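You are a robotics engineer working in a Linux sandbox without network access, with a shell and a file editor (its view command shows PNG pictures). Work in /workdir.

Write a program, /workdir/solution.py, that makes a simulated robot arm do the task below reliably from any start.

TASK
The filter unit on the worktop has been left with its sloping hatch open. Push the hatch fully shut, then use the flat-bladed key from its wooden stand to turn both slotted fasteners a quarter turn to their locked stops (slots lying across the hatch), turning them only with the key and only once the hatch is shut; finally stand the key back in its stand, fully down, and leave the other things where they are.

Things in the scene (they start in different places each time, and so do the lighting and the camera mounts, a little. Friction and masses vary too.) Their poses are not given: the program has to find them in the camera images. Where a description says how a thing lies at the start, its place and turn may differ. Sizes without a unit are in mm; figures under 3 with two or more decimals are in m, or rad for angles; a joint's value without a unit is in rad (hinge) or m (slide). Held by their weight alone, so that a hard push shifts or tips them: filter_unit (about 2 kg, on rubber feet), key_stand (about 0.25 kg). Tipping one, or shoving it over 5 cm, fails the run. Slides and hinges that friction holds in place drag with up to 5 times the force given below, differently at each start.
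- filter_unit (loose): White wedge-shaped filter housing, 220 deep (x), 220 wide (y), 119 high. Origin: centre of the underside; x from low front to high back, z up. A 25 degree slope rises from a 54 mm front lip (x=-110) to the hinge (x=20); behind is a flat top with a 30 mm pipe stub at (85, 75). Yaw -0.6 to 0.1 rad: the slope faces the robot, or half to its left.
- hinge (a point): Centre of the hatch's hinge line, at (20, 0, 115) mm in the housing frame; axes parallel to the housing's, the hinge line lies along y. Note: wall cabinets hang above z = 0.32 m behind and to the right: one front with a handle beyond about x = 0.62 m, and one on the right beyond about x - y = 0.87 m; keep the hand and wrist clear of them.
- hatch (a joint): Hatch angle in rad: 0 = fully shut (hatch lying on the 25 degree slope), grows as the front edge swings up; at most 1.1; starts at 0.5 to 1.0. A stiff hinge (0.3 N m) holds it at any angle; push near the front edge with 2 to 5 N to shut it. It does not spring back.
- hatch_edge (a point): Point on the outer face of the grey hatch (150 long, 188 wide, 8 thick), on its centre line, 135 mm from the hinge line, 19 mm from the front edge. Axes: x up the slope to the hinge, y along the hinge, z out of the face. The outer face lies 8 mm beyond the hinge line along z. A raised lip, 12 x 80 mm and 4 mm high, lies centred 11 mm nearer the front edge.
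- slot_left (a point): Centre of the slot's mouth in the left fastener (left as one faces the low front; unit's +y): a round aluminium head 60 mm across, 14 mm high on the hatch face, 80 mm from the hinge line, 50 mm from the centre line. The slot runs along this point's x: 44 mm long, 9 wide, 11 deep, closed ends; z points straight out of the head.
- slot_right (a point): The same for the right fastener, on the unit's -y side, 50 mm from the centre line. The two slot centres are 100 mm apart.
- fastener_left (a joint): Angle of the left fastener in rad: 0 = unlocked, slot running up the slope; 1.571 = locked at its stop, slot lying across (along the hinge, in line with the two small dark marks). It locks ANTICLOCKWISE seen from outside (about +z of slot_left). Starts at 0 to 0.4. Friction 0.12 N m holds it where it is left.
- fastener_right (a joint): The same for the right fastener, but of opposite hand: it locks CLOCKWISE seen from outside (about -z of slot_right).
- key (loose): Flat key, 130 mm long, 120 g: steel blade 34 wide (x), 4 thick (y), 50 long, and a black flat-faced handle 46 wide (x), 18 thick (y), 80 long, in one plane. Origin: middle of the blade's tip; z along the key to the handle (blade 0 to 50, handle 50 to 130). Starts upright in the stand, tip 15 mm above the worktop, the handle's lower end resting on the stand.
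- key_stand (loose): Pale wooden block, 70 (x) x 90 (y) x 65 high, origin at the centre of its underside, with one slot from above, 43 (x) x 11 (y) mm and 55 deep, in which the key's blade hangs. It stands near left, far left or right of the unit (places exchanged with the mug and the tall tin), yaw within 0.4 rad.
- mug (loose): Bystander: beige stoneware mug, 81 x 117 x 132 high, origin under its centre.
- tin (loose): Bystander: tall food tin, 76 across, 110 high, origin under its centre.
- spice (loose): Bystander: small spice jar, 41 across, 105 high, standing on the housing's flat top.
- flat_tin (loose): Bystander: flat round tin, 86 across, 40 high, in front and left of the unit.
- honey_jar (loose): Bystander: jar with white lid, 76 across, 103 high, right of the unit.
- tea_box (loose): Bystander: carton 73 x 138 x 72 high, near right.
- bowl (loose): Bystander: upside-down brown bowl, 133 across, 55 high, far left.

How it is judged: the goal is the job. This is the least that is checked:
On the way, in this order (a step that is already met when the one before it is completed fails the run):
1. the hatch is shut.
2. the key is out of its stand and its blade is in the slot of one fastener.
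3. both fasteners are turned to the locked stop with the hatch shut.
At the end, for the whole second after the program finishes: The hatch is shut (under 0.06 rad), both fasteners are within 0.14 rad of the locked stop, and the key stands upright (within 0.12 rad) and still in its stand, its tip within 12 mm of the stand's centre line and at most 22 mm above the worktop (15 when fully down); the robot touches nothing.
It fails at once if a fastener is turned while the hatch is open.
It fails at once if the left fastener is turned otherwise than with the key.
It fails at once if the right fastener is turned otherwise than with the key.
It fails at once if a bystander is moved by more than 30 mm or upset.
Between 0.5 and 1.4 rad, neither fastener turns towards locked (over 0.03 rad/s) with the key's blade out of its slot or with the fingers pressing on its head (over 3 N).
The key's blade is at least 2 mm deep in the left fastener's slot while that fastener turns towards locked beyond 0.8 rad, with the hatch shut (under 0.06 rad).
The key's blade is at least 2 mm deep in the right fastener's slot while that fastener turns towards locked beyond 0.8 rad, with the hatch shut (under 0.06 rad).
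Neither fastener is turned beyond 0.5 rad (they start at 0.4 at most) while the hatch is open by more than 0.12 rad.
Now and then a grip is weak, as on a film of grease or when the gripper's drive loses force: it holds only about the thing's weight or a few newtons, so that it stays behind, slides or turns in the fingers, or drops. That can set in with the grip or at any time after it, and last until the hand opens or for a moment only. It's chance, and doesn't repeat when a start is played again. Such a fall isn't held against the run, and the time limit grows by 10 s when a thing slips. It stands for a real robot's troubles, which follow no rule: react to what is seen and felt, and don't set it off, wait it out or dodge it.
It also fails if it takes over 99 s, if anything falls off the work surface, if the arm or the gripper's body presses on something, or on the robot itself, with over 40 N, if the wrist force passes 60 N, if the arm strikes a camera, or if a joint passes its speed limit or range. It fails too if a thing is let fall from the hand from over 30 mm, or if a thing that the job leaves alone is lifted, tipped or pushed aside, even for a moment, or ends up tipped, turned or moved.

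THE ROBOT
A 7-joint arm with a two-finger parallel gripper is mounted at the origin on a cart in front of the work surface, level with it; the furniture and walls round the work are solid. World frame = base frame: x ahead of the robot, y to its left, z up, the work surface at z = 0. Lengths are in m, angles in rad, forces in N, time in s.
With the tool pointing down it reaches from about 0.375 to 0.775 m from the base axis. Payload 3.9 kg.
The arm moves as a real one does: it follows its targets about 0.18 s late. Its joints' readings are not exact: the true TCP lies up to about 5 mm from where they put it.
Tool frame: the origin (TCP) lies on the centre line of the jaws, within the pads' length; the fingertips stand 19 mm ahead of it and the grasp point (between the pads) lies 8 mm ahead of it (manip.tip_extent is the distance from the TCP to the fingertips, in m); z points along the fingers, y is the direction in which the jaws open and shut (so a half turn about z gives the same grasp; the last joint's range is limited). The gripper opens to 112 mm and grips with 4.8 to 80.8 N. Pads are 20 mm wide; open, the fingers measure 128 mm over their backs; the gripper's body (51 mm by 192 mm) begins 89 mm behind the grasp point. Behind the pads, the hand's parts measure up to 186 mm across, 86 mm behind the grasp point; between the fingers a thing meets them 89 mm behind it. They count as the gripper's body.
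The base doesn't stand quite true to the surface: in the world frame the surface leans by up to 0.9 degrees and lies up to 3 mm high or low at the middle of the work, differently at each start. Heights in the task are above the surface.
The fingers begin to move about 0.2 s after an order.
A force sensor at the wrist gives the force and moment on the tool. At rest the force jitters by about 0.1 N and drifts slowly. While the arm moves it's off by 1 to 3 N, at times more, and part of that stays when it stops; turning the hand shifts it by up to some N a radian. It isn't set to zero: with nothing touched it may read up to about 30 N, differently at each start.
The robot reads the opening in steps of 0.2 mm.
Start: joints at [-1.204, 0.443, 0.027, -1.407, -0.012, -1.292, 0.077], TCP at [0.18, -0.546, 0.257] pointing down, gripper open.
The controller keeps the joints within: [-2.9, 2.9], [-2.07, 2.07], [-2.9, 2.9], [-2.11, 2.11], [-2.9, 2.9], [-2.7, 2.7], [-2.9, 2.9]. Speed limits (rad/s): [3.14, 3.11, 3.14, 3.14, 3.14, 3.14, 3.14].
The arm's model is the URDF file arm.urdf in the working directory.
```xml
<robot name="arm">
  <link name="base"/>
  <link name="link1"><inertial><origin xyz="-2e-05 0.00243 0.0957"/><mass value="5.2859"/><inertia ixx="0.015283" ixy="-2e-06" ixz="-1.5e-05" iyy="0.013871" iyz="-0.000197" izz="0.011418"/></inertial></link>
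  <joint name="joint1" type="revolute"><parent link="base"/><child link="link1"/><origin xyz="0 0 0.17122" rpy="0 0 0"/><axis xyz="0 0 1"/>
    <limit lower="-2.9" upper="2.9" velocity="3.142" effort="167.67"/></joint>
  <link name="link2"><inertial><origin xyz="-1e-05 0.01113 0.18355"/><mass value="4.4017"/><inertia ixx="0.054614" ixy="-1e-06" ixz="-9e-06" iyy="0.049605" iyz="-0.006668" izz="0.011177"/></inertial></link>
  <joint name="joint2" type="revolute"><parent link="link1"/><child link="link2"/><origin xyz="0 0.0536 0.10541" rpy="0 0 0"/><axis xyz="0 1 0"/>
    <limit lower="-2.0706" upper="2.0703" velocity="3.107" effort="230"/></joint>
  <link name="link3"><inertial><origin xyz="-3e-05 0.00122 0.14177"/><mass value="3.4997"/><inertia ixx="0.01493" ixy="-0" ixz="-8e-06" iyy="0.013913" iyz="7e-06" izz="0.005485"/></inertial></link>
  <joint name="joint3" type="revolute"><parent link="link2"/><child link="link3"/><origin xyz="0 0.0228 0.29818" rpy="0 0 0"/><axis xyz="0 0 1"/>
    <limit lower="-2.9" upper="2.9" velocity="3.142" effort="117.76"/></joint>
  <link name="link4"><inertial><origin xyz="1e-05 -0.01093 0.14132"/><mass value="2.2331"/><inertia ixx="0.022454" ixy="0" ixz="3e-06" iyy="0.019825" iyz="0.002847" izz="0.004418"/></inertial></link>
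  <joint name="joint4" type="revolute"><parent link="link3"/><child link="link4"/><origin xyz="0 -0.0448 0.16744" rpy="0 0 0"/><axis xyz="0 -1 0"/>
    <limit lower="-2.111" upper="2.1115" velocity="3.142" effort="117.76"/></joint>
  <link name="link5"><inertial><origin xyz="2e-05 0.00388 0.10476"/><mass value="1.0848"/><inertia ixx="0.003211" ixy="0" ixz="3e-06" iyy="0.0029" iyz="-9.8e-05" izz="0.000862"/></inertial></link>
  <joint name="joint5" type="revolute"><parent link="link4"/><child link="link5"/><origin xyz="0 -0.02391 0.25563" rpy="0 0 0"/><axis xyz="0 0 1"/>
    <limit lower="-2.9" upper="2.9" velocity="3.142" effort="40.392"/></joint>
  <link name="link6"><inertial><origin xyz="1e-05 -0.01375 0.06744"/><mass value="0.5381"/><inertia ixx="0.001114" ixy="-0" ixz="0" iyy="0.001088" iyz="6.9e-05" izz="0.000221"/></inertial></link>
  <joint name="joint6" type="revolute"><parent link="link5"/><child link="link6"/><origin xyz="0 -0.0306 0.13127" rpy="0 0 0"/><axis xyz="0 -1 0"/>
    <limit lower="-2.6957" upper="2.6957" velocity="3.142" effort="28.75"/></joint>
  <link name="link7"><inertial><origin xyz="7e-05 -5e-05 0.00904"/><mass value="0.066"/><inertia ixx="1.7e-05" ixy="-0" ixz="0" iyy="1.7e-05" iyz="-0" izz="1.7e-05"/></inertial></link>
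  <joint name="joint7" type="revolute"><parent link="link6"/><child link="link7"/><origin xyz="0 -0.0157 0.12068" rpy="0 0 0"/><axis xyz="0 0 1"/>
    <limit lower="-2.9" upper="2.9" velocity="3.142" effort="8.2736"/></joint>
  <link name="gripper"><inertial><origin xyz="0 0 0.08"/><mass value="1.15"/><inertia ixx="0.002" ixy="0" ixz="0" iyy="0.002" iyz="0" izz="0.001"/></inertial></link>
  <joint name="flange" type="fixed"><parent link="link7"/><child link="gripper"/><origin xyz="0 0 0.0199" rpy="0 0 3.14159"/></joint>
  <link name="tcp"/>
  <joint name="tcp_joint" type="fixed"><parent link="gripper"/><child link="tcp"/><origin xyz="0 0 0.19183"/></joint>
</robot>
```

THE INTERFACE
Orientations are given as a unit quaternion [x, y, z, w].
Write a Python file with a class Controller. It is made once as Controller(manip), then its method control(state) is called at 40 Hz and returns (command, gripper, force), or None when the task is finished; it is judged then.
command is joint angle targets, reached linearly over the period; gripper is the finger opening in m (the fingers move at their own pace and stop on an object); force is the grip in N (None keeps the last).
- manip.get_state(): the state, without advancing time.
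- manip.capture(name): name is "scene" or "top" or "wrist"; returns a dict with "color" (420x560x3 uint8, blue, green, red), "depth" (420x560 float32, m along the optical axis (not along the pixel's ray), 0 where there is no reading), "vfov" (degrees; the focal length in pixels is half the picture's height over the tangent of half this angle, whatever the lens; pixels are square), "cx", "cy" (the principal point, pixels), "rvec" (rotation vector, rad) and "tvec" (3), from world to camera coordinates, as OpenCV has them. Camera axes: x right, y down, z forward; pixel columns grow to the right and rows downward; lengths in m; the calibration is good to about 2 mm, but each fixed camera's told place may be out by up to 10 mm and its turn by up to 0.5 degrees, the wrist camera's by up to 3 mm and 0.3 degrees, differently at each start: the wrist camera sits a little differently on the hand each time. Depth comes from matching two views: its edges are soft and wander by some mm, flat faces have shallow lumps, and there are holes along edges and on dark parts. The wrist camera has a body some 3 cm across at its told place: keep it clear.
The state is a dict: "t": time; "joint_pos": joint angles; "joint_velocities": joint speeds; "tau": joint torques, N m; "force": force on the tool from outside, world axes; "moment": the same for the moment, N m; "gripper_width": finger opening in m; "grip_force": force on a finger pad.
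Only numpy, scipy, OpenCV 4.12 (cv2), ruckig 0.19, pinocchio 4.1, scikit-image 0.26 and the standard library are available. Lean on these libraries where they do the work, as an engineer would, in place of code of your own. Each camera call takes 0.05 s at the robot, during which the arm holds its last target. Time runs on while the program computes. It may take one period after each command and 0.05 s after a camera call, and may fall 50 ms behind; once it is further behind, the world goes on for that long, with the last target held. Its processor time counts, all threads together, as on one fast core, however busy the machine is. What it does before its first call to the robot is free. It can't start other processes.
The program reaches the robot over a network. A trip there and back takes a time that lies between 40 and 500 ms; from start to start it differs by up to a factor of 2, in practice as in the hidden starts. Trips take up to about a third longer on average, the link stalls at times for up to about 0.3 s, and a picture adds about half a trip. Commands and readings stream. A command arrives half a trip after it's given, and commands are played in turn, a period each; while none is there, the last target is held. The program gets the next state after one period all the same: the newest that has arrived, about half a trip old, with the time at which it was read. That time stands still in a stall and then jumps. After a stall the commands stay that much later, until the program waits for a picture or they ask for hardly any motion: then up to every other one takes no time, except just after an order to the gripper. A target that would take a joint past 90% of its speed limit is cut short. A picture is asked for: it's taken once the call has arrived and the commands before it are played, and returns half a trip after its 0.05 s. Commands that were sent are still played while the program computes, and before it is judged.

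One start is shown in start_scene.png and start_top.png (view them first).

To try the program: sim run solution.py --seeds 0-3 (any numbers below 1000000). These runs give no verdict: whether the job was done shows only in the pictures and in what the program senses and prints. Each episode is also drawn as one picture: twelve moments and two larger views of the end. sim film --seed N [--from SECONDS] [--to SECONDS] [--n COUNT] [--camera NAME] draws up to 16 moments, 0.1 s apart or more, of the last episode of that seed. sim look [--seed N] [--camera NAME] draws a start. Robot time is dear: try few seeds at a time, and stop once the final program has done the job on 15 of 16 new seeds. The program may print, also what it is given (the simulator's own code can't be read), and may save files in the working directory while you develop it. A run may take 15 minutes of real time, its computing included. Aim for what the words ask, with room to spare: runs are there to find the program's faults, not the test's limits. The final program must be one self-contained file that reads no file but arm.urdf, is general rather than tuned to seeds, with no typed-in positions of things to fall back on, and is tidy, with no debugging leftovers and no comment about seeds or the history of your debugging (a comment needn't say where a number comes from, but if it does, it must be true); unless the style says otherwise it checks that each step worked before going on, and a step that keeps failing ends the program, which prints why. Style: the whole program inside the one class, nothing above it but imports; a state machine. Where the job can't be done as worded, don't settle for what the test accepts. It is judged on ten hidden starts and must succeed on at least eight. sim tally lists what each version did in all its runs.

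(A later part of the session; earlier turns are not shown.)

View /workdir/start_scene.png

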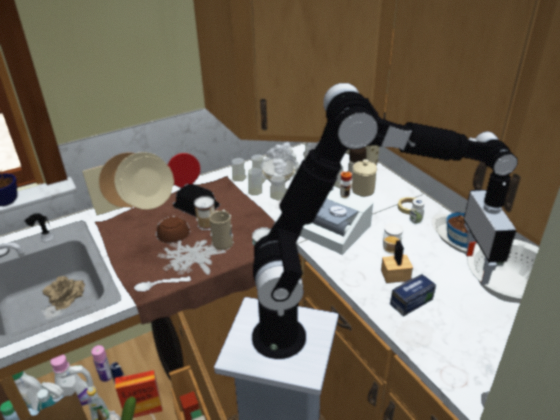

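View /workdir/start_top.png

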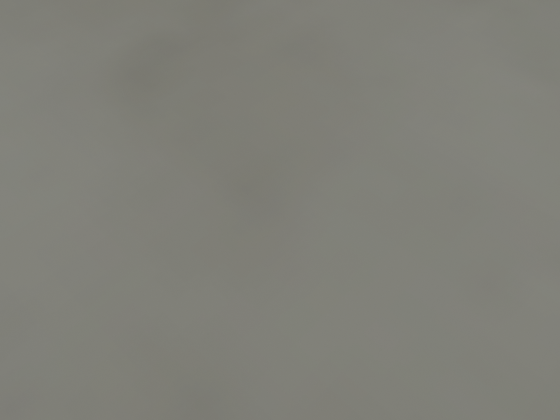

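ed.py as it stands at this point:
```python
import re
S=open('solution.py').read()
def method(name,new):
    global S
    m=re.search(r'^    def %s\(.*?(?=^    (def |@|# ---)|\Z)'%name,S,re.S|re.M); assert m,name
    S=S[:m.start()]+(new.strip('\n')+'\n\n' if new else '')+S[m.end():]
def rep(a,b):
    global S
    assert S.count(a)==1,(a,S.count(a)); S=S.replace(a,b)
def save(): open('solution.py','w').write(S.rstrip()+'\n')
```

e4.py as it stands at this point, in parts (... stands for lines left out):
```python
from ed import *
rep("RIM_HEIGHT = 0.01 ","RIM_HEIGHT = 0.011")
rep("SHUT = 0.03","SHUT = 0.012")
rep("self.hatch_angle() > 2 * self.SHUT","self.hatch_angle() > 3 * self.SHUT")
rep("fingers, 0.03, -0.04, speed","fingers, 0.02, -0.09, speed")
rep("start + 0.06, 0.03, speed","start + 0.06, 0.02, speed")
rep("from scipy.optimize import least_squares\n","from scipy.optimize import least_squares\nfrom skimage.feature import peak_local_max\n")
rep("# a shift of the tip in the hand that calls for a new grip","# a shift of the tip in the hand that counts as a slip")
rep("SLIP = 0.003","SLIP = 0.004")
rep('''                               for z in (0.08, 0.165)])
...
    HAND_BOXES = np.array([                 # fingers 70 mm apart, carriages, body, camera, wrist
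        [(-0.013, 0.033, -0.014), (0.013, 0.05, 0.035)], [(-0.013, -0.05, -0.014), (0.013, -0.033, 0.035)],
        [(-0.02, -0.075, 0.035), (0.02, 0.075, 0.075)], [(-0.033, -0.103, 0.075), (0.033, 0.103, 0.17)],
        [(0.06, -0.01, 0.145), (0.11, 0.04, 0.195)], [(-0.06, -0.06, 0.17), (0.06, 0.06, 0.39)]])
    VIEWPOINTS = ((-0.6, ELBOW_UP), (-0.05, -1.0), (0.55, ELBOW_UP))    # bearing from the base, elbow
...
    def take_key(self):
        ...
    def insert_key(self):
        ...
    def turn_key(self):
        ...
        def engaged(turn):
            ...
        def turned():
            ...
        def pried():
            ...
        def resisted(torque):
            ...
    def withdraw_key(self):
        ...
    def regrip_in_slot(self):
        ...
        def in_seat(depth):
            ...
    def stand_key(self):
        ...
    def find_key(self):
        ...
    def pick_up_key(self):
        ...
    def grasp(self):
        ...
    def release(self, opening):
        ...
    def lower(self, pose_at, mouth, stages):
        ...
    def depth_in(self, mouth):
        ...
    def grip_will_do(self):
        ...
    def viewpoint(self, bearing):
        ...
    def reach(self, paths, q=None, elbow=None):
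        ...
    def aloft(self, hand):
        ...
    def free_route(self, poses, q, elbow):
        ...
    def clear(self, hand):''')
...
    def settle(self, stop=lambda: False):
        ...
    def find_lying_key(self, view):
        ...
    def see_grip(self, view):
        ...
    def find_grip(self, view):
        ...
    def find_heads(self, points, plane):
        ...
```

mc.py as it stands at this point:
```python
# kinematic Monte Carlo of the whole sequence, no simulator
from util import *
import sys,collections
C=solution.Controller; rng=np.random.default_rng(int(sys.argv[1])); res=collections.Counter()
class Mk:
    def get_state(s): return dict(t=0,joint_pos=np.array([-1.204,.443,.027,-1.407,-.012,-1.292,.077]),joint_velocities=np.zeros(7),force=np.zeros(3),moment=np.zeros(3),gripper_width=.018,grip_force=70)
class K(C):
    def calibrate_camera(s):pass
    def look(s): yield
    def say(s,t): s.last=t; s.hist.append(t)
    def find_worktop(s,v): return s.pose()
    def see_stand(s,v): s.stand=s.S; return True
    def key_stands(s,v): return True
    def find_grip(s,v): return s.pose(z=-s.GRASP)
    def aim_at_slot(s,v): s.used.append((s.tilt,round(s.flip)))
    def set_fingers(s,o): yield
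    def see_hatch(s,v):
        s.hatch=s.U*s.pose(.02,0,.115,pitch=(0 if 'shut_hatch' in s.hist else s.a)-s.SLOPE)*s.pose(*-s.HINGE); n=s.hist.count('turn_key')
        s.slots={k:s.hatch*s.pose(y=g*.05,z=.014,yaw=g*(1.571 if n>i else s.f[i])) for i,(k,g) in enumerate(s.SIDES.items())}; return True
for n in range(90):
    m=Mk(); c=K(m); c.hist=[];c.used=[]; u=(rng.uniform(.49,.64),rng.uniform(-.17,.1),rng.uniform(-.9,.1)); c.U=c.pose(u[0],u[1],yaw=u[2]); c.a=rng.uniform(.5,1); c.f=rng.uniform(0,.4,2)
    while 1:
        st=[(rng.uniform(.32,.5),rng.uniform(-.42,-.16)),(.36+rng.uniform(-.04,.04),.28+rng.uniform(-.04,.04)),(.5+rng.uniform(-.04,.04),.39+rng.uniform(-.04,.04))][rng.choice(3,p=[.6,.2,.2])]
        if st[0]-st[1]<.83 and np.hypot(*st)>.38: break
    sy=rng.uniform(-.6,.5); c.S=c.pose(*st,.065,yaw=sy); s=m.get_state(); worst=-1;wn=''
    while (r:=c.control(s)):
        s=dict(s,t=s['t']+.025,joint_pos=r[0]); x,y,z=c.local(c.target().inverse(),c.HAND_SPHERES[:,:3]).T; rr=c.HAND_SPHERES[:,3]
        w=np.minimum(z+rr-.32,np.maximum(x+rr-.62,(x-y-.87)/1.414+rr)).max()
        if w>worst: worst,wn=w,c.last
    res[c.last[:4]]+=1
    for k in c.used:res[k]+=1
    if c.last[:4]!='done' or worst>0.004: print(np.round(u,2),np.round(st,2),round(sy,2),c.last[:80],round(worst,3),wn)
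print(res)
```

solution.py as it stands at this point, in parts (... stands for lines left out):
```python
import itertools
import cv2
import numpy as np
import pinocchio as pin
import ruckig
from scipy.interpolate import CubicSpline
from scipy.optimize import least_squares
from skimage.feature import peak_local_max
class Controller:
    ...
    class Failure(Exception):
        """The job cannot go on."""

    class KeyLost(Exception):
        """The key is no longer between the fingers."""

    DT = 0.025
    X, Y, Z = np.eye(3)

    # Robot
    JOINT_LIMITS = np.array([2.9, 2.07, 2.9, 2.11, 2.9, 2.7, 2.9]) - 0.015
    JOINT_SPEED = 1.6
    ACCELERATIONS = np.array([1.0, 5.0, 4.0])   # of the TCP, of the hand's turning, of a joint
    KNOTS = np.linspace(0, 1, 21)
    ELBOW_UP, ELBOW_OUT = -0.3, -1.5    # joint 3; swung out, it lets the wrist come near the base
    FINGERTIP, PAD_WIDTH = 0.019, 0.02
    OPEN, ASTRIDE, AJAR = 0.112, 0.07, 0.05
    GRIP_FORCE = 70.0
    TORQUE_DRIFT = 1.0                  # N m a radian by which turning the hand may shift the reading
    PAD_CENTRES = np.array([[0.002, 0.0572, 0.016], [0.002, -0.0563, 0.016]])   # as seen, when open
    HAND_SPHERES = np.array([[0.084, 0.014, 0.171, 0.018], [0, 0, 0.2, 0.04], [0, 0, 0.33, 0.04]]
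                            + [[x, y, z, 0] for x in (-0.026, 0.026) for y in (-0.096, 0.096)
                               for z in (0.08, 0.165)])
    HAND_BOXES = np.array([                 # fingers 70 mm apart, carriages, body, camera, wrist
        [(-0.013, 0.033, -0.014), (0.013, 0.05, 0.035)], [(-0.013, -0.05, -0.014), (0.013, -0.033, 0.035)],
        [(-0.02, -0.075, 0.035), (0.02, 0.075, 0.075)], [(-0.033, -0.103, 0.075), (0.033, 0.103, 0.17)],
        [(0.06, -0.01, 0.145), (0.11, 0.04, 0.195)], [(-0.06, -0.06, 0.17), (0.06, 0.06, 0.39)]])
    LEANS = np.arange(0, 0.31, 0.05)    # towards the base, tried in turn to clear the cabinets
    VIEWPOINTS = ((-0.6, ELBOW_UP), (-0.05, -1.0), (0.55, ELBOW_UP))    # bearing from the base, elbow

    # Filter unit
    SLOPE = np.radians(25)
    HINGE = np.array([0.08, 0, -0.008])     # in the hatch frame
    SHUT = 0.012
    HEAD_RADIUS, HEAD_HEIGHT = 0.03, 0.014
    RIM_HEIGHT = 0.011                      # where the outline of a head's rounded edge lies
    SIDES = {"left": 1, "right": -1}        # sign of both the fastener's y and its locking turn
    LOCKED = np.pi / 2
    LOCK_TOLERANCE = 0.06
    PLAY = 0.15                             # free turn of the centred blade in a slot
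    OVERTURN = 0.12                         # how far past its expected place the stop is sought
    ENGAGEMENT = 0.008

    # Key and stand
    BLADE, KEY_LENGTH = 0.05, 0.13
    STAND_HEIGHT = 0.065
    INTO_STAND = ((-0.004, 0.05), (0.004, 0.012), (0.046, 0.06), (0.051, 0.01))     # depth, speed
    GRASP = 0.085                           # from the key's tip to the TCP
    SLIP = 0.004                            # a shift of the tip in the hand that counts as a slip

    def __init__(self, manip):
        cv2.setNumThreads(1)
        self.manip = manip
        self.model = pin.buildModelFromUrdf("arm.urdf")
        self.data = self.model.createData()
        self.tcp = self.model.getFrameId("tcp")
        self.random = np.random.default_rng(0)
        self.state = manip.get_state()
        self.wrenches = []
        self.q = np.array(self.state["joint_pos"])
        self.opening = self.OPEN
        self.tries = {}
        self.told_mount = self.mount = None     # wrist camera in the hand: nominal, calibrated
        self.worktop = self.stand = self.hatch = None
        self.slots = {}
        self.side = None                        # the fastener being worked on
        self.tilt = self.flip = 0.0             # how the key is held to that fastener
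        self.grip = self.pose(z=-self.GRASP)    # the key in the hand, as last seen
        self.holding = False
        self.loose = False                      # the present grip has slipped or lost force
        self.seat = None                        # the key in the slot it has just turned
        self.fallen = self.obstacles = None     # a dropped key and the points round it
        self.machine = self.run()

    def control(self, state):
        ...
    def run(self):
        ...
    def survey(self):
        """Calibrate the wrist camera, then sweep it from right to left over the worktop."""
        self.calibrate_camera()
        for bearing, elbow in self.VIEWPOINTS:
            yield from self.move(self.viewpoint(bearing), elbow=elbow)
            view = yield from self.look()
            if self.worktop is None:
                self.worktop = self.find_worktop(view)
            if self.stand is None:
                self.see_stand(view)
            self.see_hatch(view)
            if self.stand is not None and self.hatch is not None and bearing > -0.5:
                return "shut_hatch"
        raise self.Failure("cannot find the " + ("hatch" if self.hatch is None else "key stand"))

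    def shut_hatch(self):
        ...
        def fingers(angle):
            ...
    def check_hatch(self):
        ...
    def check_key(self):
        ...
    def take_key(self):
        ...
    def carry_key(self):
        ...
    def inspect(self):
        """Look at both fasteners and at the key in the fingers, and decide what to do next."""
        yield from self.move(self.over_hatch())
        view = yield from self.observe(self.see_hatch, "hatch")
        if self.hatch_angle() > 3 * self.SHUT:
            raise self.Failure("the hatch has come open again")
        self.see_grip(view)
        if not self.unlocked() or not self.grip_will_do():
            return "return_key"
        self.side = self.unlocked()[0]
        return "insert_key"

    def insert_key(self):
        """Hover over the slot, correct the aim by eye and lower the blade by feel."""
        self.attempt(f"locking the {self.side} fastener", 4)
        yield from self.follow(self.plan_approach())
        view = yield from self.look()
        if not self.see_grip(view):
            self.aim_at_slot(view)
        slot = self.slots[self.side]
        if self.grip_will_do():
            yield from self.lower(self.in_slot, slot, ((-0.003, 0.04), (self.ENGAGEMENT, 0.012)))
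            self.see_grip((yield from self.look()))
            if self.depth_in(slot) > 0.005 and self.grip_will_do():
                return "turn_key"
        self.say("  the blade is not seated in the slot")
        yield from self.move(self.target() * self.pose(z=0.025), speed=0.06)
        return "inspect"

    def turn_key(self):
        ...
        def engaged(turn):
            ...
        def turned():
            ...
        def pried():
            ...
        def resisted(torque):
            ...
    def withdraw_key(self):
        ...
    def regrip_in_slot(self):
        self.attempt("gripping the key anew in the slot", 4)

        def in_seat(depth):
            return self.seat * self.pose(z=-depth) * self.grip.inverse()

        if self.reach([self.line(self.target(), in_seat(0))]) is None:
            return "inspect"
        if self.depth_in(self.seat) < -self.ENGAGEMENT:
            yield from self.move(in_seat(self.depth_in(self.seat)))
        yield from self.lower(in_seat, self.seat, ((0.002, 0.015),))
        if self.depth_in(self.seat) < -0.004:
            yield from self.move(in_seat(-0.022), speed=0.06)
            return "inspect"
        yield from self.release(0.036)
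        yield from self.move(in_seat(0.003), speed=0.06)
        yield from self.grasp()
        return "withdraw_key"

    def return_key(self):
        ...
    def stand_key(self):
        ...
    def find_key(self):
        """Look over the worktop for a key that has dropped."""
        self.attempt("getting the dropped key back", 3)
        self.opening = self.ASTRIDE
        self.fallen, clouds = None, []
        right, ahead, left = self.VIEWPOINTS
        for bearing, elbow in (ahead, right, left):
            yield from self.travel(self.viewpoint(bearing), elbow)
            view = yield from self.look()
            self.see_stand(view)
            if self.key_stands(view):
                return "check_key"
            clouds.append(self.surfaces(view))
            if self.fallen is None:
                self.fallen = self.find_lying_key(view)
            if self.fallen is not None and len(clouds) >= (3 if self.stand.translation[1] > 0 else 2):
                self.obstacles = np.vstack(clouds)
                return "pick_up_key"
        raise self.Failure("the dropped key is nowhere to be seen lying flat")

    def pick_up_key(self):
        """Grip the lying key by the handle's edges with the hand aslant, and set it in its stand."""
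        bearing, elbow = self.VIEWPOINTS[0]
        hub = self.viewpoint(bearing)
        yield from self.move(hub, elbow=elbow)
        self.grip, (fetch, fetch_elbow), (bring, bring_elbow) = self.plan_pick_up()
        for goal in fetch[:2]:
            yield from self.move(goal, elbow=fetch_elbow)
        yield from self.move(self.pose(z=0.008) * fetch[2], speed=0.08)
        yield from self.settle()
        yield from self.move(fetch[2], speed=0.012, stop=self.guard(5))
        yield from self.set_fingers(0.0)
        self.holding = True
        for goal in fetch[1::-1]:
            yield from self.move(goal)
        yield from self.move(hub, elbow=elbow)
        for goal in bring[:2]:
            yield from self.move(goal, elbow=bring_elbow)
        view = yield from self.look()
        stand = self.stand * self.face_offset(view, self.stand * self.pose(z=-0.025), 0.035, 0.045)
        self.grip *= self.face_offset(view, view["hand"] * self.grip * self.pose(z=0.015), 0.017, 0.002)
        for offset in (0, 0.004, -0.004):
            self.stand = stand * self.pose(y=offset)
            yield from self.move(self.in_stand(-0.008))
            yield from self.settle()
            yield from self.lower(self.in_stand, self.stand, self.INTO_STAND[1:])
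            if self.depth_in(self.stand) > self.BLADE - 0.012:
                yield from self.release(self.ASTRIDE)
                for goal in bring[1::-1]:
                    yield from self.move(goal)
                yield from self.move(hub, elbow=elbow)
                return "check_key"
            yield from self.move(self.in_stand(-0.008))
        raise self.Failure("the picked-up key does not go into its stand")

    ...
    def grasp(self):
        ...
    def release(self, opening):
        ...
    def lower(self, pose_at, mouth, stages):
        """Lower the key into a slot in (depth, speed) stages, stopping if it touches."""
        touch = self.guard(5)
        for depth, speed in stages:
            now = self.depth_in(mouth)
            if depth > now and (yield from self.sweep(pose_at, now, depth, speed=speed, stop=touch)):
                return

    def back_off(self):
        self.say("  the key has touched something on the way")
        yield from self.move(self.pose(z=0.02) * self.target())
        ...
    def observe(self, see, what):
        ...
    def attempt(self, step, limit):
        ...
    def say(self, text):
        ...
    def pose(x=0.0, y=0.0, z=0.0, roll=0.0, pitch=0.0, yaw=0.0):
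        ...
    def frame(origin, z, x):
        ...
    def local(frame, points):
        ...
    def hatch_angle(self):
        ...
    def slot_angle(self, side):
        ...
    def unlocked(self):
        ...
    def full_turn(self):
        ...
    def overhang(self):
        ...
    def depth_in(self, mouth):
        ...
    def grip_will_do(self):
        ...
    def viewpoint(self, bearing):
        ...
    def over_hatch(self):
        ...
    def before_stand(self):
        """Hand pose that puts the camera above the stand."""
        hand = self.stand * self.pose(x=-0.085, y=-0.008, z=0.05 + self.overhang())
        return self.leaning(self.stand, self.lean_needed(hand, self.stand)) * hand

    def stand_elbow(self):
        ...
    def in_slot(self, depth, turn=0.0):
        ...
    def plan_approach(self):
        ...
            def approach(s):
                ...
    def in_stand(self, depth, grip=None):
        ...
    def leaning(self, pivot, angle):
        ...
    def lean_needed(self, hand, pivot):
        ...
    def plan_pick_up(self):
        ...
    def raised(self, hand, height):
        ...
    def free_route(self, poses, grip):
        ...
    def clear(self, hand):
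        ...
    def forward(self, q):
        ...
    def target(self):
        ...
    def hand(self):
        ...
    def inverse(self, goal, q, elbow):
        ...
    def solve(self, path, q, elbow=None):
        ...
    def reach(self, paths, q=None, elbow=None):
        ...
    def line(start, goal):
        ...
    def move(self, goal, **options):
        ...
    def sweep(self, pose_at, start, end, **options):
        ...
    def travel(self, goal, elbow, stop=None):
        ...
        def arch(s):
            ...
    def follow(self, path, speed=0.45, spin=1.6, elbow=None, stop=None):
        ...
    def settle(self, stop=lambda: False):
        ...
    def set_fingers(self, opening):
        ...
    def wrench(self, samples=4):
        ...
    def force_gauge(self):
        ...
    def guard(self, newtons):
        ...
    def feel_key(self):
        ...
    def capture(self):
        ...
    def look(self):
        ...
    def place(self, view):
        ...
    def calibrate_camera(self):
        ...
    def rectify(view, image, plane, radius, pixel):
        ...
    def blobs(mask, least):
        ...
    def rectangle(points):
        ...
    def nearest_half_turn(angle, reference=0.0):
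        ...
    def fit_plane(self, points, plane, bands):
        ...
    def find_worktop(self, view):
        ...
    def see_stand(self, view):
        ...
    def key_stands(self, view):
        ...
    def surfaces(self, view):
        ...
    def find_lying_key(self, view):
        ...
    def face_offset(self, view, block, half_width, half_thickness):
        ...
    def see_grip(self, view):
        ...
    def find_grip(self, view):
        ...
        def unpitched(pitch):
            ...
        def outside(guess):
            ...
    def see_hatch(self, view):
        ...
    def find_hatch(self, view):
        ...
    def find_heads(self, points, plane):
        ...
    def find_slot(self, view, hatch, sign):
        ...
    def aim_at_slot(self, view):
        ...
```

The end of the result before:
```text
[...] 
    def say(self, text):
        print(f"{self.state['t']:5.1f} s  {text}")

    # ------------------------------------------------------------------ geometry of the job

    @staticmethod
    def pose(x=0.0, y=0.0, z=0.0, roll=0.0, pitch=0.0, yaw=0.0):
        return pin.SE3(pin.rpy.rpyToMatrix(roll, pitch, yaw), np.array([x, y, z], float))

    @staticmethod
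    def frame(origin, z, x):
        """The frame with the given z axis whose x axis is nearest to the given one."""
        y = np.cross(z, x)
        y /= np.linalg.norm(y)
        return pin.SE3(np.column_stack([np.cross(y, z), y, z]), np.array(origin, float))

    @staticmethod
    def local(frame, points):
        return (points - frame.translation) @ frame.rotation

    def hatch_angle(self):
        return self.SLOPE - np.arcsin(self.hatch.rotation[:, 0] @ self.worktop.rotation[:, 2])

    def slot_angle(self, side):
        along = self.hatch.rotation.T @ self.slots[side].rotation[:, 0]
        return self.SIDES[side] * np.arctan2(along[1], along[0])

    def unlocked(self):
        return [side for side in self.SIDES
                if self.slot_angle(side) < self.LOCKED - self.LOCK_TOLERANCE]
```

```bash
cd /workdir; cat > e9.py <<'E'
from ed import *
rep("    SHUT = 0.012\n","    SHUT = 0.02                             # largest measured angle of a shut hatch\n")
rep("3 * self.SHUT","2 * self.SHUT")
rep("    VIEWPOINTS = ((-0.6, ELBOW_UP), (-0.05, -1.0), (0.55, ELBOW_UP))    # bearing from the base, elbow\n",
"    # Views of the worktop's right, middle and left: bearing from the base, outward tilt, elbow\n    SWEEP = ((-0.6, 0.2, ELBOW_UP), (-0.05, 0.2, -1.0), (0.6, 0.35, ELBOW_UP))\n")
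rep('''        self.tries = {}
''','''        self.tries = {}
        self.viewpoints = [(self.pose(yaw=bearing) * self.pose(x=0.39 + 0.2 * tilt, z=0.3, pitch=-tilt), elbow)
                           for bearing, tilt, elbow in self.SWEEP]
''')
method('viewpoint','')
rep('''        for bearing, elbow in self.VIEWPOINTS:
            yield from self.move(self.viewpoint(bearing), elbow=elbow)
''','''        for index, (viewpoint, elbow) in enumerate(self.viewpoints):
            yield from self.move(viewpoint, elbow=elbow)
''')
rep("and bearing > -0.5:","and index > 0:")
rep('''        right, ahead, left = self.VIEWPOINTS
        for bearing, elbow in (ahead, right, left):
            yield from self.travel(self.viewpoint(bearing), elbow)
''','''        right, middle, left = self.viewpoints
        for viewpoint, elbow in (middle, right, left):
            yield from self.travel(viewpoint, elbow)
''')
rep('''        bearing, elbow = self.VIEWPOINTS[0]
        hub = self.viewpoint(bearing)
''','''        hub, elbow = self.viewpoints[0]
''')
rep("    HAND_SPHERES =","    # Centre and radius of the camera, the wrist and the corners of the gripper's body\n    HAND_SPHERES =")
rep("(0.046, 0.06)","(0.046, 0.045)")
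rep('''stopping if it touches."""
        touch = self.guard(5)
        for depth, speed in stages:
            now = self.depth_in(mouth)
''','''stopping if it touches.

        A key in a loose grip may hang lower than it was last seen, so it goes slowly all the way.
        """
        touch = self.guard(5)
        for depth, speed in stages:
            now = self.depth_in(mouth)
            if self.loose:
                speed = min(speed, 0.012)
''')
rep("((0.002, 0.015),)","((0.002, 0.012),)")
rep("z=0.05 + self.overhang())","z=0.07 + self.overhang())")
rep('''        yield from self.move(self.target() * self.pose(z=0.025), speed=0.06)
        return "inspect"
''','''        yield from self.move(self.target() * self.pose(z=max(self.depth_in(slot) + 0.018, 0)), speed=0.06)
        return "inspect"
''')
rep("    X, Y, Z = np.eye(3)","    X, Z = np.eye(3)[::2]")
save()
E
python3 e9.py; sed -i 's/rng.uniform(.49,.64)/rng.uniform(.49,.61)/; s/worst>0.004/worst>0.012/' mc.py; for i in 1 2 3; do OMP_NUM_THREADS=1 python3 mc.py $i > mc$i.txt 2>&1 & done; wait; cat mc?.txt | sed 's/: hatch shut.*stand / /' | cut -c1-150; sed -n '445,$p' solution.py | head -c 26000
```

```text
[ 0.55  0.09 -0.76] [ 0.47 -0.31] 0.27 done 0.014 take_key
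[ 0.59 -0.15 -0.07] [ 0.44 -0.37] 0.1 done 0.015 check_key
[ 0.54  0.03 -0.25] [ 0.47 -0.33] -0.52 done 0.014 take_key
[ 0.6  -0.1   0.09] [ 0.47 -0.33] -0.56 done 0.015 check_key
[ 0.56 -0.07 -0.78] [ 0.5  -0.32] 0.33 done 0.017 take_key
[ 0.55  0.09 -0.15] [ 0.5  -0.32] -0.19 done 0.015 take_key
Counter({(0, 0): 154, 'done': 90, (0.06, 0): 15, (0, 3): 8, (-0.18, 0): 1, (-0.06, 0): 1, (0.06, 3): 1})
[ 0.56  0.04 -0.49] [ 0.43 -0.39] 0.08 done 0.015 check_key
[ 0.49 -0.09 -0.89] [ 0.5 -0.3] -0.59 done 0.016 take_key
[ 0.58 -0.11 -0.79] [ 0.43 -0.37] 0.25 done 0.016 take_key
[ 0.5  -0.02 -0.41] [ 0.46 -0.33] -0.59 done 0.012 take_key
[ 0.61 -0.12 -0.43] [ 0.46 -0.37] 0.48 done 0.021 check_key
[ 0.59  0.02 -0.9 ] [ 0.39 -0.4 ] 0.27 done 0.014 take_key
Counter({(0, 0): 153, 'done': 90, (0.06, 0): 14, (0, 3): 9, (-0.06, 0): 2, (0.12, 0): 1, (-0.12, 0): 1})
[ 0.55  0.06 -0.26] [ 0.48 -0.32] 0.13 done 0.014 take_key
[ 0.51 -0.04 -0.33] [ 0.47 -0.36] 0.26 done 0.021 take_key
[ 0.53 -0.03 -0.74] [ 0.43 -0.39] -0.16 done 0.016 take_key
[ 0.5   0.07 -0.43] [ 0.35 -0.17] -0.51 giving up in check_key: the arm cannot reach [ 0.268 -0.137  0.22 ] -0.003 survey
[ 0.55  0.09 -0.54] [ 0.46 -0.37] -0.49 done 0.026 take_key
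Counter({(0, 0): 150, 'done': 89, (0.06, 0): 13, (0, 3): 9, (0.06, 3): 2, (-0.06, 0): 2, (0.12, 0): 2, 'givi': 1})

    def unlocked(self):
        return [side for side in self.SIDES
                if self.slot_angle(side) < self.LOCKED - self.LOCK_TOLERANCE]

    def full_turn(self):
        return self.LOCKED - self.slot_angle(self.side) + self.PLAY

    def overhang(self):
        return max(self.GRASP, -self.grip.translation[2])

    def depth_in(self, mouth):
        return -mouth.actInv(self.target() * self.grip).translation[2]

    def grip_will_do(self):
        """Whether the key is held straight, deep and firmly enough to turn a fastener."""
        return (abs(self.grip.rotation[0, 2]) < 0.1 and 0.065 < -self.grip.translation[2] < 0.12
                and self.state["grip_force"] > 0.4 * self.GRIP_FORCE)

    def over_hatch(self):
        """Hand pose from which the camera sees a fastener on either side of the key."""
        tip = self.hatch * self.pose(y=0.004, z=0.055, pitch=0.2)
        hand = tip * self.pose(z=self.overhang())
        return self.leaning(tip, self.lean_needed(hand, tip)) * hand

    def before_stand(self):
        """Hand pose that puts the camera above the stand."""
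        hand = self.stand * self.pose(x=-0.085, y=-0.008, z=0.07 + self.overhang())
        return self.leaning(self.stand, self.lean_needed(hand, self.stand)) * hand

    def stand_elbow(self):
        return np.interp(np.linalg.norm(self.stand.translation[:2]), (0.41, 0.5), (-1.1, self.ELBOW_UP))

    def in_slot(self, depth, turn=0.0):
        """Hand pose with the key's tip at a depth in the slot, turned towards locked."""
        yaw = self.SIDES[self.side] * (self.slot_angle(self.side) + turn - self.flip)
        key = self.hatch * self.pose(pitch=self.tilt) * self.pose(yaw=yaw)
        key.translation = self.slots[self.side].act((0.01 * abs(self.tilt) - depth) * self.Z)
        return key * self.grip.inverse()

    def plan_approach(self):
        """A path to just over the slot from which the whole turn can be made.

        To keep within the joints' ranges and out of the cabinets, the hand may be turned half
        round (flip) and the key tilted a little (tilt).
        """
        for self.tilt, self.flip in itertools.product((0, 0.06, -0.06, 0.12, -0.12, 0.18, -0.18), (0, np.pi)):
            straight = self.line(self.target(), self.in_slot(-0.015, self.flip))

            def approach(s):
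                spin = self.pose(yaw=-self.SIDES[self.side] * self.flip * s)
                return straight(s) * self.grip * spin * self.grip.inverse()

            turn = self.full_turn() + self.OVERTURN
            paths = [approach, lambda s: self.in_slot(self.ENGAGEMENT, s * turn),
                     lambda s: self.in_slot(-0.02 * s, turn)]
            if self.reach(paths) is not None and all(self.clear(path(s)) for path in paths for s in self.KNOTS[2::2]):
                return approach
        raise self.Failure(f"the {self.side} fastener is out of the arm's reach")

    def in_stand(self, depth, grip=None):
        """Hand pose with the key's tip at a depth in the stand.

        Near a wall cabinet the key leans towards the base as it leaves the slot.
        """
        hand = (self.grip if grip is None else grip).inverse()
        lean = self.lean_needed(self.stand * self.pose(z=0.015) * hand, self.stand)
        pivot = self.stand * self.pose(z=-depth / 2)
        return (self.leaning(pivot, lean * np.clip((0.042 - depth) / 0.028, 0, 1))
                * self.stand * self.pose(z=-depth) * hand)

    def leaning(self, pivot, angle):
        """The motion that tips things towards the base about a frame's origin."""
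        outward = self.frame(pivot.translation, self.Z, pivot.translation)
        return outward * self.pose(pitch=-angle) * outward.inverse()

    def lean_needed(self, hand, pivot):
        return next((a for a in self.LEANS if self.clear(self.leaning(pivot, a) * hand)), self.LEANS[-1])

    def plan_pick_up(self):
        """A grip on the fallen key, with free routes from the present pose to it and to the stand."""
        for slant, flip in itertools.product((0.8, 0.65, 0.5, 0.35, 0.2), (0, np.pi)):
            hand = (self.pose(y=self.PAD_WIDTH / 2 * np.sin(slant) - 0.006, z=0.09, roll=slant - np.pi / 2)
                    * self.pose(z=self.FINGERTIP, yaw=np.pi / 2 + flip))
            grasp = self.fallen * hand
            fetch = self.free_route([self.raised(grasp, 0.15), self.pose(z=0.04) * grasp, grasp], hand.inverse())
            for turn in (0, np.pi) if fetch else ():
                grip = hand.actInv(self.pose(yaw=turn))
                above, down = (self.in_stand(depth, grip) for depth in (-0.015, self.BLADE))
                bring = self.free_route([self.raised(above, 0.03), above, down], grip)
                if bring:
                    return grip, fetch, bring
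        raise self.Failure("the dropped key lies where the hand cannot safely get it")

    def raised(self, hand, height):
        """A hand pose lifted, and drawn towards the base as far as the cabinets require."""
        inward = -hand.translation[:2] / np.linalg.norm(hand.translation[:2])
        poses = [self.pose(*(inward * distance), height) * hand for distance in np.arange(0, 0.2, 0.02)]
        return next(filter(self.clear, poses), poses[-1])

    def free_route(self, poses, grip):
        """(poses, elbow) if straight moves through the poses are free and within reach, else None."""
        paths = [self.line(a, b) for a, b in zip([self.target()] + poses, poses)]
        tall = self.obstacles[self.obstacles[:, 2] > 0.085]
        for hand in (path(s) for path in paths[::-1] for s in (1, 0.8, 0.6, 0.4, 0.2)):
            points = self.local(hand, self.obstacles)
            points = points[(points[:, 2] > -0.02) & (np.abs(points[:, :2]).max(axis=1) < 0.11), None]
            in_hand = np.all((points > self.HAND_BOXES[:, 0]) & (points < self.HAND_BOXES[:, 1]), axis=2)
            middle = hand * grip * self.pose(z=self.KEY_LENGTH / 2)
            in_key = np.all(np.abs(self.local(middle, tall)) < (0.028, 0.014, 0.07), axis=1)
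            if in_hand.sum() + in_key.sum() > 2 or not self.clear(hand):
                return None
        for elbow in (self.ELBOW_UP, self.ELBOW_OUT, 0.5):
            q = self.reach(paths[:1], elbow=elbow)
            if q is not None and self.reach(paths[1:], q) is not None:
                return poses, elbow
        return None

    def clear(self, hand):
        """Whether the hand, wrist and camera keep out of the wall cabinets."""
        x, y, z = self.local(hand.inverse(), self.HAND_SPHERES[:, :3]).T
        r = self.HAND_SPHERES[:, 3]
        return not np.any((z + r > 0.32) & ((x + r > 0.62) | (x - y + r * np.sqrt(2) > 0.87)))

    # ------------------------------------------------------------------ motion

    def forward(self, q):
        pin.framesForwardKinematics(self.model, self.data, q)
        return self.data.oMf[self.tcp] * self.pose(roll=np.pi)

    def target(self):
        return self.forward(self.q)

    def hand(self):
        return self.forward(np.array(self.state["joint_pos"]))

    def inverse(self, goal, q, elbow):
        """Joint angles near q for a hand pose, with joint 3 fixed; None if there are none."""
        free = [0, 1, 3, 4, 5, 6]
        q = q.copy()
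        q[2] = elbow
        for _ in range(40):
            hand = self.forward(q)
            error = np.r_[goal.translation - hand.translation,
                          pin.log3(goal.rotation @ hand.rotation.T)]
            if np.linalg.norm(error) < 1e-6:
                return q if np.all(np.abs(q) < self.JOINT_LIMITS) else None
            jacobian = pin.computeFrameJacobian(self.model, self.data, q, self.tcp,
                                                pin.LOCAL_WORLD_ALIGNED)
            step = np.linalg.solve(jacobian[:, free], error)
            q[free] += step / max(1, np.abs(step).max() / 0.2)
        return None

    def solve(self, path, q, elbow=None):
        """Joint angles at the knots of a path, starting from q; None if it cannot be followed."""
        joints = [q]
        for s in self.KNOTS[1:]:
            swing = q[2] if elbow is None else q[2] + s * (elbow - q[2])
            joints.append(self.inverse(path(s), joints[-1], swing))
            if joints[-1] is None:
                return None
        return joints

    def reach(self, paths, q=None, elbow=None):
        """The joint angles after following these paths with room to spare; None if the arm cannot."""
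        joints = [self.q if q is None else q]
        for path in paths:
            joints = self.solve(path, joints[-1], elbow)
            if joints is None or np.any(np.abs(joints[1:]) > self.JOINT_LIMITS - 0.015):
                return None
        return joints[-1]

    @staticmethod
    def line(start, goal):
        turn = pin.log3(start.rotation.T @ goal.rotation)
        shift = goal.translation - start.translation
        return lambda s: pin.SE3(start.rotation @ pin.exp3(s * turn), start.translation + s * shift)

    def move(self, goal, **options):
        """Straight move of the hand; see follow."""
        return (yield from self.follow(self.line(self.target(), goal), **options))

    def sweep(self, pose_at, start, end, **options):
        """Move through pose_at(start..end), blending in from the present target; see follow."""
        blend = self.line(pose_at(start).actInv(self.target()), self.pose())
        return (yield from self.follow(lambda s: pose_at(start + s * (end - start)) * blend(s), **options))

    def travel(self, goal, elbow, stop=None):
        """Move in an arch over what stands on the worktop, or straight if the goal is near."""
        a, d = self.target().translation, goal.translation
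        b, c = np.r_[a[:2], 0.2 + self.overhang()], np.r_[d[:2], 0.2 + self.overhang()]
        straight = self.line(self.target(), goal)

        def arch(s):
            r = 1 - s
            return pin.SE3(straight(s * s * (3 - 2 * s)).rotation,
                           r**3 * a + 3 * r * r * s * b + 3 * r * s * s * c + s**3 * d)

        near = np.linalg.norm((d - a)[:2]) < 0.11
        return (yield from self.follow(straight if near else arch, elbow=elbow, stop=stop))

    def follow(self, path, speed=0.45, spin=1.6, elbow=None, stop=None):
        """Take the hand along path(0..1). If stop() comes true, halt and return True."""
        joints = self.solve(path, self.q, elbow)
        if joints is None:
            raise self.Failure(f"the arm cannot reach {np.round(path(1).translation, 3)}")
        spline = CubicSpline(self.KNOTS, joints)
        poses = [path(s) for s in self.KNOTS]
        steps = [a.actInv(b) for a, b in zip(poses, poses[1:])]
        rates = np.array([max(np.linalg.norm(step.translation) for step in steps),
                          max(np.linalg.norm(pin.log3(step.rotation)) for step in steps),
                          np.abs(np.diff(joints, axis=0)).max()]) / self.KNOTS[1] + 1e-4
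        request, profile = ruckig.InputParameter(1), ruckig.Trajectory(1)
        request.current_position, request.target_position = [0.0], [1.0]
        request.max_velocity = [min(np.array([speed, spin, self.JOINT_SPEED]) / rates)]
        request.max_acceleration = [min(self.ACCELERATIONS / rates)]
        request.max_jerk = [8 * request.max_acceleration[0]]
        ruckig.Ruckig(1).calculate(request, profile)
        for t in np.arange(self.DT, profile.duration + self.DT, self.DT):
            if stop is not None and stop():
                break
            self.q = spline(profile.at_time(min(t, profile.duration))[0][0])
            yield
        if stop is not None:
            yield from self.settle(stop)
        stopped = stop is not None and stop()
        if stopped:
            self.q = np.array(self.state["joint_pos"])
        self.feel_key()
        return stopped

    def settle(self, stop=lambda: False):
        """Wait until the arm is at rest (under load, short of its target), or until stop() comes true."""
        start = self.state["t"]
        while not stop() and self.state["t"] < start + 1.2:
            arrived = np.abs(self.state["joint_pos"] - self.q).max() < 0.004 or self.state["t"] > start + 0.6
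            if arrived and np.abs(self.state["joint_velocities"]).max() < 0.015:
                return
            yield

    def set_fingers(self, opening):
        """Order an opening and wait until the fingers have moved and come to rest."""
        self.opening = opening
        start = width = self.state["gripper_width"]
        since = ordered = self.state["t"]
        while self.state["t"] < ordered + 2.5:
            yield
            if abs(self.state["gripper_width"] - width) > 0.0003:
                width, since = self.state["gripper_width"], self.state["t"]
            if abs(width - start) > 0.002 and self.state["t"] > since + 0.2:
                return

    def wrench(self, samples=4):
        return np.mean(self.wrenches[-samples:], axis=0)

    def force_gauge(self):
        """A function giving how much the force on the hand has changed from now."""
        free = self.wrench()
        return lambda: np.linalg.norm((self.wrench(2) - free)[:3])

    def guard(self, newtons):
        force = self.force_gauge()
        return lambda: force() > newtons

    def feel_key(self):
        if self.holding and self.state["gripper_width"] < 0.01:
            raise self.KeyLost

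    # ------------------------------------------------------------------ vision

    def capture(self):
        """A wrist picture with its camera matrix, its pixels' rays and the camera's told pose."""
        view = dict(self.manip.capture("wrist"))
        rows, columns = np.indices(view["depth"].shape)
        focal = len(rows) / 2 / np.tan(np.radians(view["vfov"]) / 2)
        view["matrix"] = np.array([[focal, 0, view["cx"]], [0, focal, view["cy"]], [0, 0, 1]])
        view["rays"] = np.dstack([(columns - view["cx"]) / focal, (rows - view["cy"]) / focal,
                                  np.ones(rows.shape)])
        view["grey"] = cv2.cvtColor(view["color"], cv2.COLOR_BGR2GRAY).astype(np.float32)
        view["told"] = pin.SE3(pin.exp3(np.ravel(view["rvec"])), np.ravel(view["tvec"])).inverse()
        return view

    def look(self):
        """Let the arm come to rest and take a wrist picture."""
        yield from self.settle()
        return self.place(self.capture())

    def place(self, view):
        """Add the hand's and camera's poses and the world points (NaN in holes) to a picture."""
        view["hand"] = view["told"] * self.told_mount.inverse()
        view["camera"] = view["hand"] * self.mount
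        depth = np.where(view["depth"] > 0, view["depth"], np.nan)
        view["points"] = self.local(view["camera"].inverse(), view["rays"] * depth[..., None])
        return view

    def calibrate_camera(self):
        """Find where the camera really sits on the hand from its rays to the open red pads."""
        view = self.capture()
        self.told_mount = self.hand().actInv(view["told"])
        blue, green, red = cv2.split(view["color"].astype(np.float32))
        mask = ((red > 1.8 * np.maximum(blue, green)) & (red > 30)).astype(np.uint8)
        mask = cv2.morphologyEx(mask, cv2.MORPH_CLOSE, np.ones((3, 3)))
        _, _, stats, centres = cv2.connectedComponentsWithStats(mask)
        centres = centres[stats[:, cv2.CC_STAT_AREA] > 500]
        rays = np.c_[centres, np.ones(len(centres))] @ np.linalg.inv(view["matrix"]).T
        rays = rays @ self.told_mount.rotation.T / np.linalg.norm(rays, axis=1, keepdims=True)
        across = [pin.skew(rays[np.argmax(rays @ (pad - self.told_mount.translation))])
                  for pad in self.PAD_CENTRES]
        position = np.linalg.lstsq(np.vstack(across), np.concatenate(
            [a @ pad for a, pad in zip(across, self.PAD_CENTRES)]), rcond=None)[0]
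        if np.linalg.norm(position - self.told_mount.translation) > 0.007:
            self.say("the pads are not seen clearly: using the camera's told place")
            position = self.told_mount.translation
        self.mount = pin.SE3(self.told_mount.rotation, position)

    @staticmethod
    def rectify(view, image, plane, radius, pixel):
        """An image resampled on a frame's xy plane: columns along x, rows along y, both +-radius."""
        seen = view["camera"].actInv(plane)
        homography = view["matrix"] @ np.column_stack(
            [seen.rotation[:, :2] * pixel, seen.act(np.array([-radius, -radius, 0]))])
        size = 2 * round(radius / pixel) + 1
        return cv2.warpPerspective(image, homography, (size, size),
                                   flags=cv2.INTER_LINEAR | cv2.WARP_INVERSE_MAP)

    @staticmethod
    def blobs(mask, least):
        """The masks of the connected regions of at least so many pixels."""
        count, labels, stats, _ = cv2.connectedComponentsWithStats(mask.astype(np.uint8))
        return [labels == i for i in range(1, count) if stats[i, cv2.CC_STAT_AREA] >= least]

    @staticmethod
    def rectangle(points):
        """Centre, (long, short) sides and the long side's direction of the box round 2D points."""
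        centre, sides, degrees = cv2.minAreaRect((points * 1000).astype(np.float32))
        angle = np.radians(degrees) + (np.pi / 2 if sides[0] < sides[1] else 0)
        return np.array(centre) / 1000, np.sort(sides)[::-1] / 1000, angle

    @staticmethod
    def nearest_half_turn(angle, reference=0.0):
        return (angle - reference + np.pi / 2) % np.pi - np.pi / 2 + reference

    def fit_plane(self, points, plane, bands):
        """Refit a frame's xy plane to the points within ever narrower bands of it."""
        for band in bands:
            near = points[np.abs(self.local(plane, points)[:, 2]) < band]
            if len(near) < 50:
                return None
            centre = near.mean(axis=0)
            normal = np.linalg.eigh(np.cov(near.T))[1][:, 0]
            normal = normal * np.sign(normal[2])
            origin = plane.translation + normal * ((centre - plane.translation) @ normal)
            plane = self.frame(origin, normal, plane.rotation[:, 0])
        return plane

    def find_worktop(self, view):
        plane = self.fit_plane(view["points"][::4, ::4].reshape(-1, 3), self.pose(),
                               (0.02, 0.006, 0.003, 0.002))
        if plane is None:
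            raise self.Failure("cannot see the worktop")
        return plane

    def see_stand(self, view):
        """Update the stand's frame from its wood-coloured 90 x 70 mm top; False if it is not seen."""
        top = self.worktop * self.pose(z=self.STAND_HEIGHT)
        height = self.local(top, view["points"])[..., 2]
        wood = cv2.inRange(cv2.cvtColor(view["color"], cv2.COLOR_BGR2HSV), (9, 55, 50), (28, 200, 255))
        level = cv2.morphologyEx((np.abs(height) < 0.008).astype(np.uint8), cv2.MORPH_CLOSE, np.ones((3, 3)))
        for blob in self.blobs(wood & level, 600):
            points = view["points"][blob & np.isfinite(height)]
            plane = pin.SE3(top.rotation, points.mean(axis=0))
            plane = plane * self.pose(z=np.median(self.local(plane, points)[:, 2]))
            lit = view["color"][..., 2] > 0.75 * np.median(view["color"][blob, 2])
            close = cv2.dilate(blob.astype(np.uint8), np.ones((11, 11)))
            face = self.rectify(view, wood * (lit & close), plane, 0.09, 0.0005) > 127
            centre, sides, angle = self.rectangle(np.argwhere(face)[:, ::-1] * 0.0005 - 0.09)
            if np.abs(sides - (0.09, 0.07)).max() < 0.009:
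                self.stand = plane * self.pose(*centre, yaw=self.nearest_half_turn(angle + np.pi / 2))
                return True
        return False

    def key_stands(self, view):
        """Whether the handle's top is where it is when the key is upright and fully down."""
        x, y, z = np.abs(self.local(self.stand * self.pose(z=self.KEY_LENGTH - self.BLADE),
                                    view["points"].reshape(-1, 3))).T
        return np.sum((x < 0.03) & (y < 0.018) & (z < 0.004)) > 400

    def surfaces(self, view):
        """A thinned cloud of what is in view, without the hand and the stray points along edges."""
        step = cv2.morphologyEx(cv2.medianBlur(view["depth"], 3), cv2.MORPH_GRADIENT, np.ones((3, 3)))
        beyond_hand = self.local(view["hand"], view["points"])[..., 2] < -0.04
        keep = (step < 0.012) & beyond_hand & (view["points"][..., 2] > -0.02)
        return view["points"][::3, ::3][keep[::3, ::3]]

    def find_lying_key(self, view):
        """The frame (y up) of a key lying flat, from its black 80 x 46 mm handle and its blade, or None."""
        height = self.local(self.worktop, view["points"])[..., 2]
        unmarked = cv2.morphologyEx(view["color"].max(axis=2), cv2.MORPH_OPEN, np.ones((5, 5)))
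        for shade in (30, 45, 60, 80, 100):
            dark = (unmarked < shade) & ~((height < 0.008) | (height > 0.2))
            dark = cv2.morphologyEx(dark.astype(np.uint8), cv2.MORPH_OPEN, np.ones((7, 7)))
            for blob in self.blobs(dark, 900):
                points = view["points"][blob & np.isfinite(height)]
                face = self.fit_plane(points, self.pose(*points.mean(axis=0)), (0.04, 0.006, 0.003, 0.0015))
                if face is None:
                    continue
                local = self.local(face, points)
                centre, sides, angle = self.rectangle(local[np.abs(local[:, 2]) < 0.004, :2])
                if np.abs(sides - (0.078, 0.044)).max() > 0.008:
                    continue
                for yaw in (angle, angle + np.pi):
                    key = face * self.pose(*centre, yaw=yaw) * self.pose(-0.09, 0, -0.009, np.pi / 2, 0, np.pi / 2)
                    x, y, z = self.local(key, view["points"].reshape(-1, 3)).T
                    blade = y[(np.abs(x) < 0.012) & (z > 0.008) & (z < 0.04)]
                    if len(blade) > 50 and np.median(np.abs(blade - 0.002)) < 0.0025:
                        return key
        return None

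    def face_offset(self, view, block, half_width, half_thickness):
        """The sideways shift of an upright block from its expected frame, by its face towards the camera."""
        face = half_thickness * np.sign(block.actInv(view["camera"].translation)[1])
        x, y, z = self.local(block * self.pose(y=face), view["points"].reshape(-1, 3)).T
        near = (np.abs(x) < half_width + 0.015) & (np.abs(y) < 0.018) & (np.abs(z) < 0.01)
        if near.sum() < 100:
            return self.pose()
        return self.pose(x=np.percentile(x[near], (3, 97)).mean(), y=np.median(y[near]))

    def see_grip(self, view):
        """Update the key's pose in the hand and whether the grip is loose; True if the key has moved."""
        grip = self.find_grip(view)
        shift = np.linalg.norm(grip.translation - self.grip.translation)
        self.grip = grip
        if shift > self.SLIP or self.state["grip_force"] < 0.7 * self.GRIP_FORCE:
            self.say(f"  loose grip: {self.state['grip_force']:.0f} N, key shifted {1000 * shift:.0f} mm")
            self.loose = True
        return shift > self.SLIP

    def find_grip(self, view):
        """The key's pose in the hand, from the corner made by the handle's top and edge."""
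        self.feel_key()
        points = self.local(view["hand"], view["points"].reshape(-1, 3))
        x, y, z = points.T
        in_jaws = (np.abs(y) < 0.005) & (np.abs(x) < 0.06) & (z > -0.07) & (z < 0.078)
        points = points[in_jaws][::3, ::2]
        if len(points) < 50:
            raise self.KeyLost
        corner = np.array([0.023, self.KEY_LENGTH])

        def unpitched(pitch):
            return points @ np.array([[np.cos(pitch), np.sin(pitch)], [-np.sin(pitch), np.cos(pitch)]])

        def outside(guess):
            return np.max(unpitched(guess[2]) - guess[:2], axis=1)

        guesses = [np.r_[np.percentile(unpitched(pitch), rank, axis=0), pitch]
                   for pitch in np.arange(-0.7, 0.71, 0.05) for rank in (88, 97)]
        first = min(guesses, key=lambda guess: np.minimum(np.abs(outside(guess)), 0.002).sum())
        fit = least_squares(lambda guess: 1000 * np.r_[outside(guess), (guess - first)[:2]], first,
                            loss="cauchy", f_scale=0.5, x_scale=(0.001, 0.001, 0.02)).x
        return self.pose(pitch=fit[2]) * self.pose(x=fit[0] - corner[0], z=fit[1] - corner[1])

    def see_hatch(self, view):
        """Update the hatch and slot frames from a picture; False if they are not all in it."""
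        hatch = self.find_hatch(view)
        if hatch is None:
            return False
        slots = {side: self.find_slot(view, hatch, sign) for side, sign in self.SIDES.items()}
        if any(slot is None for slot in slots.values()):
            return False
        left, right = slots["left"].translation, slots["right"].translation
        if abs(np.linalg.norm(left - right) - 0.1) > 0.004:
            return False
        normal = hatch.rotation[:, 2]
        self.hatch = self.frame((left + right) / 2 - self.HEAD_HEIGHT * normal, normal,
                                np.cross(left - right, normal))
        self.slots = slots
        self.say(f"  hatch at {self.hatch_angle():.3f} rad, fasteners at "
                 f"{self.slot_angle('left'):.2f} and {self.slot_angle('right'):.2f} rad")
        return True

    def find_hatch(self, view):
        """Among the large evenly shaded planes, the one with two heads 100 mm apart, or None."""
        points, shades = view["points"][::2, ::2].reshape(-1, 3), view["grey"][::2, ::2].ravel()
        raised = (points[:, 2] > 0.05) & (points[:, 2] < 0.23)
        points = points[raised]
        order = np.argsort(shades[raised][::5])
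        rest, shades = points[::5][order], shades[raised][::5][order]
        for _ in range(6):
            if len(rest) < 150:
                break
            picks = self.random.integers(len(rest) - 100, size=200) + self.random.integers(100, size=(3, 200))
```

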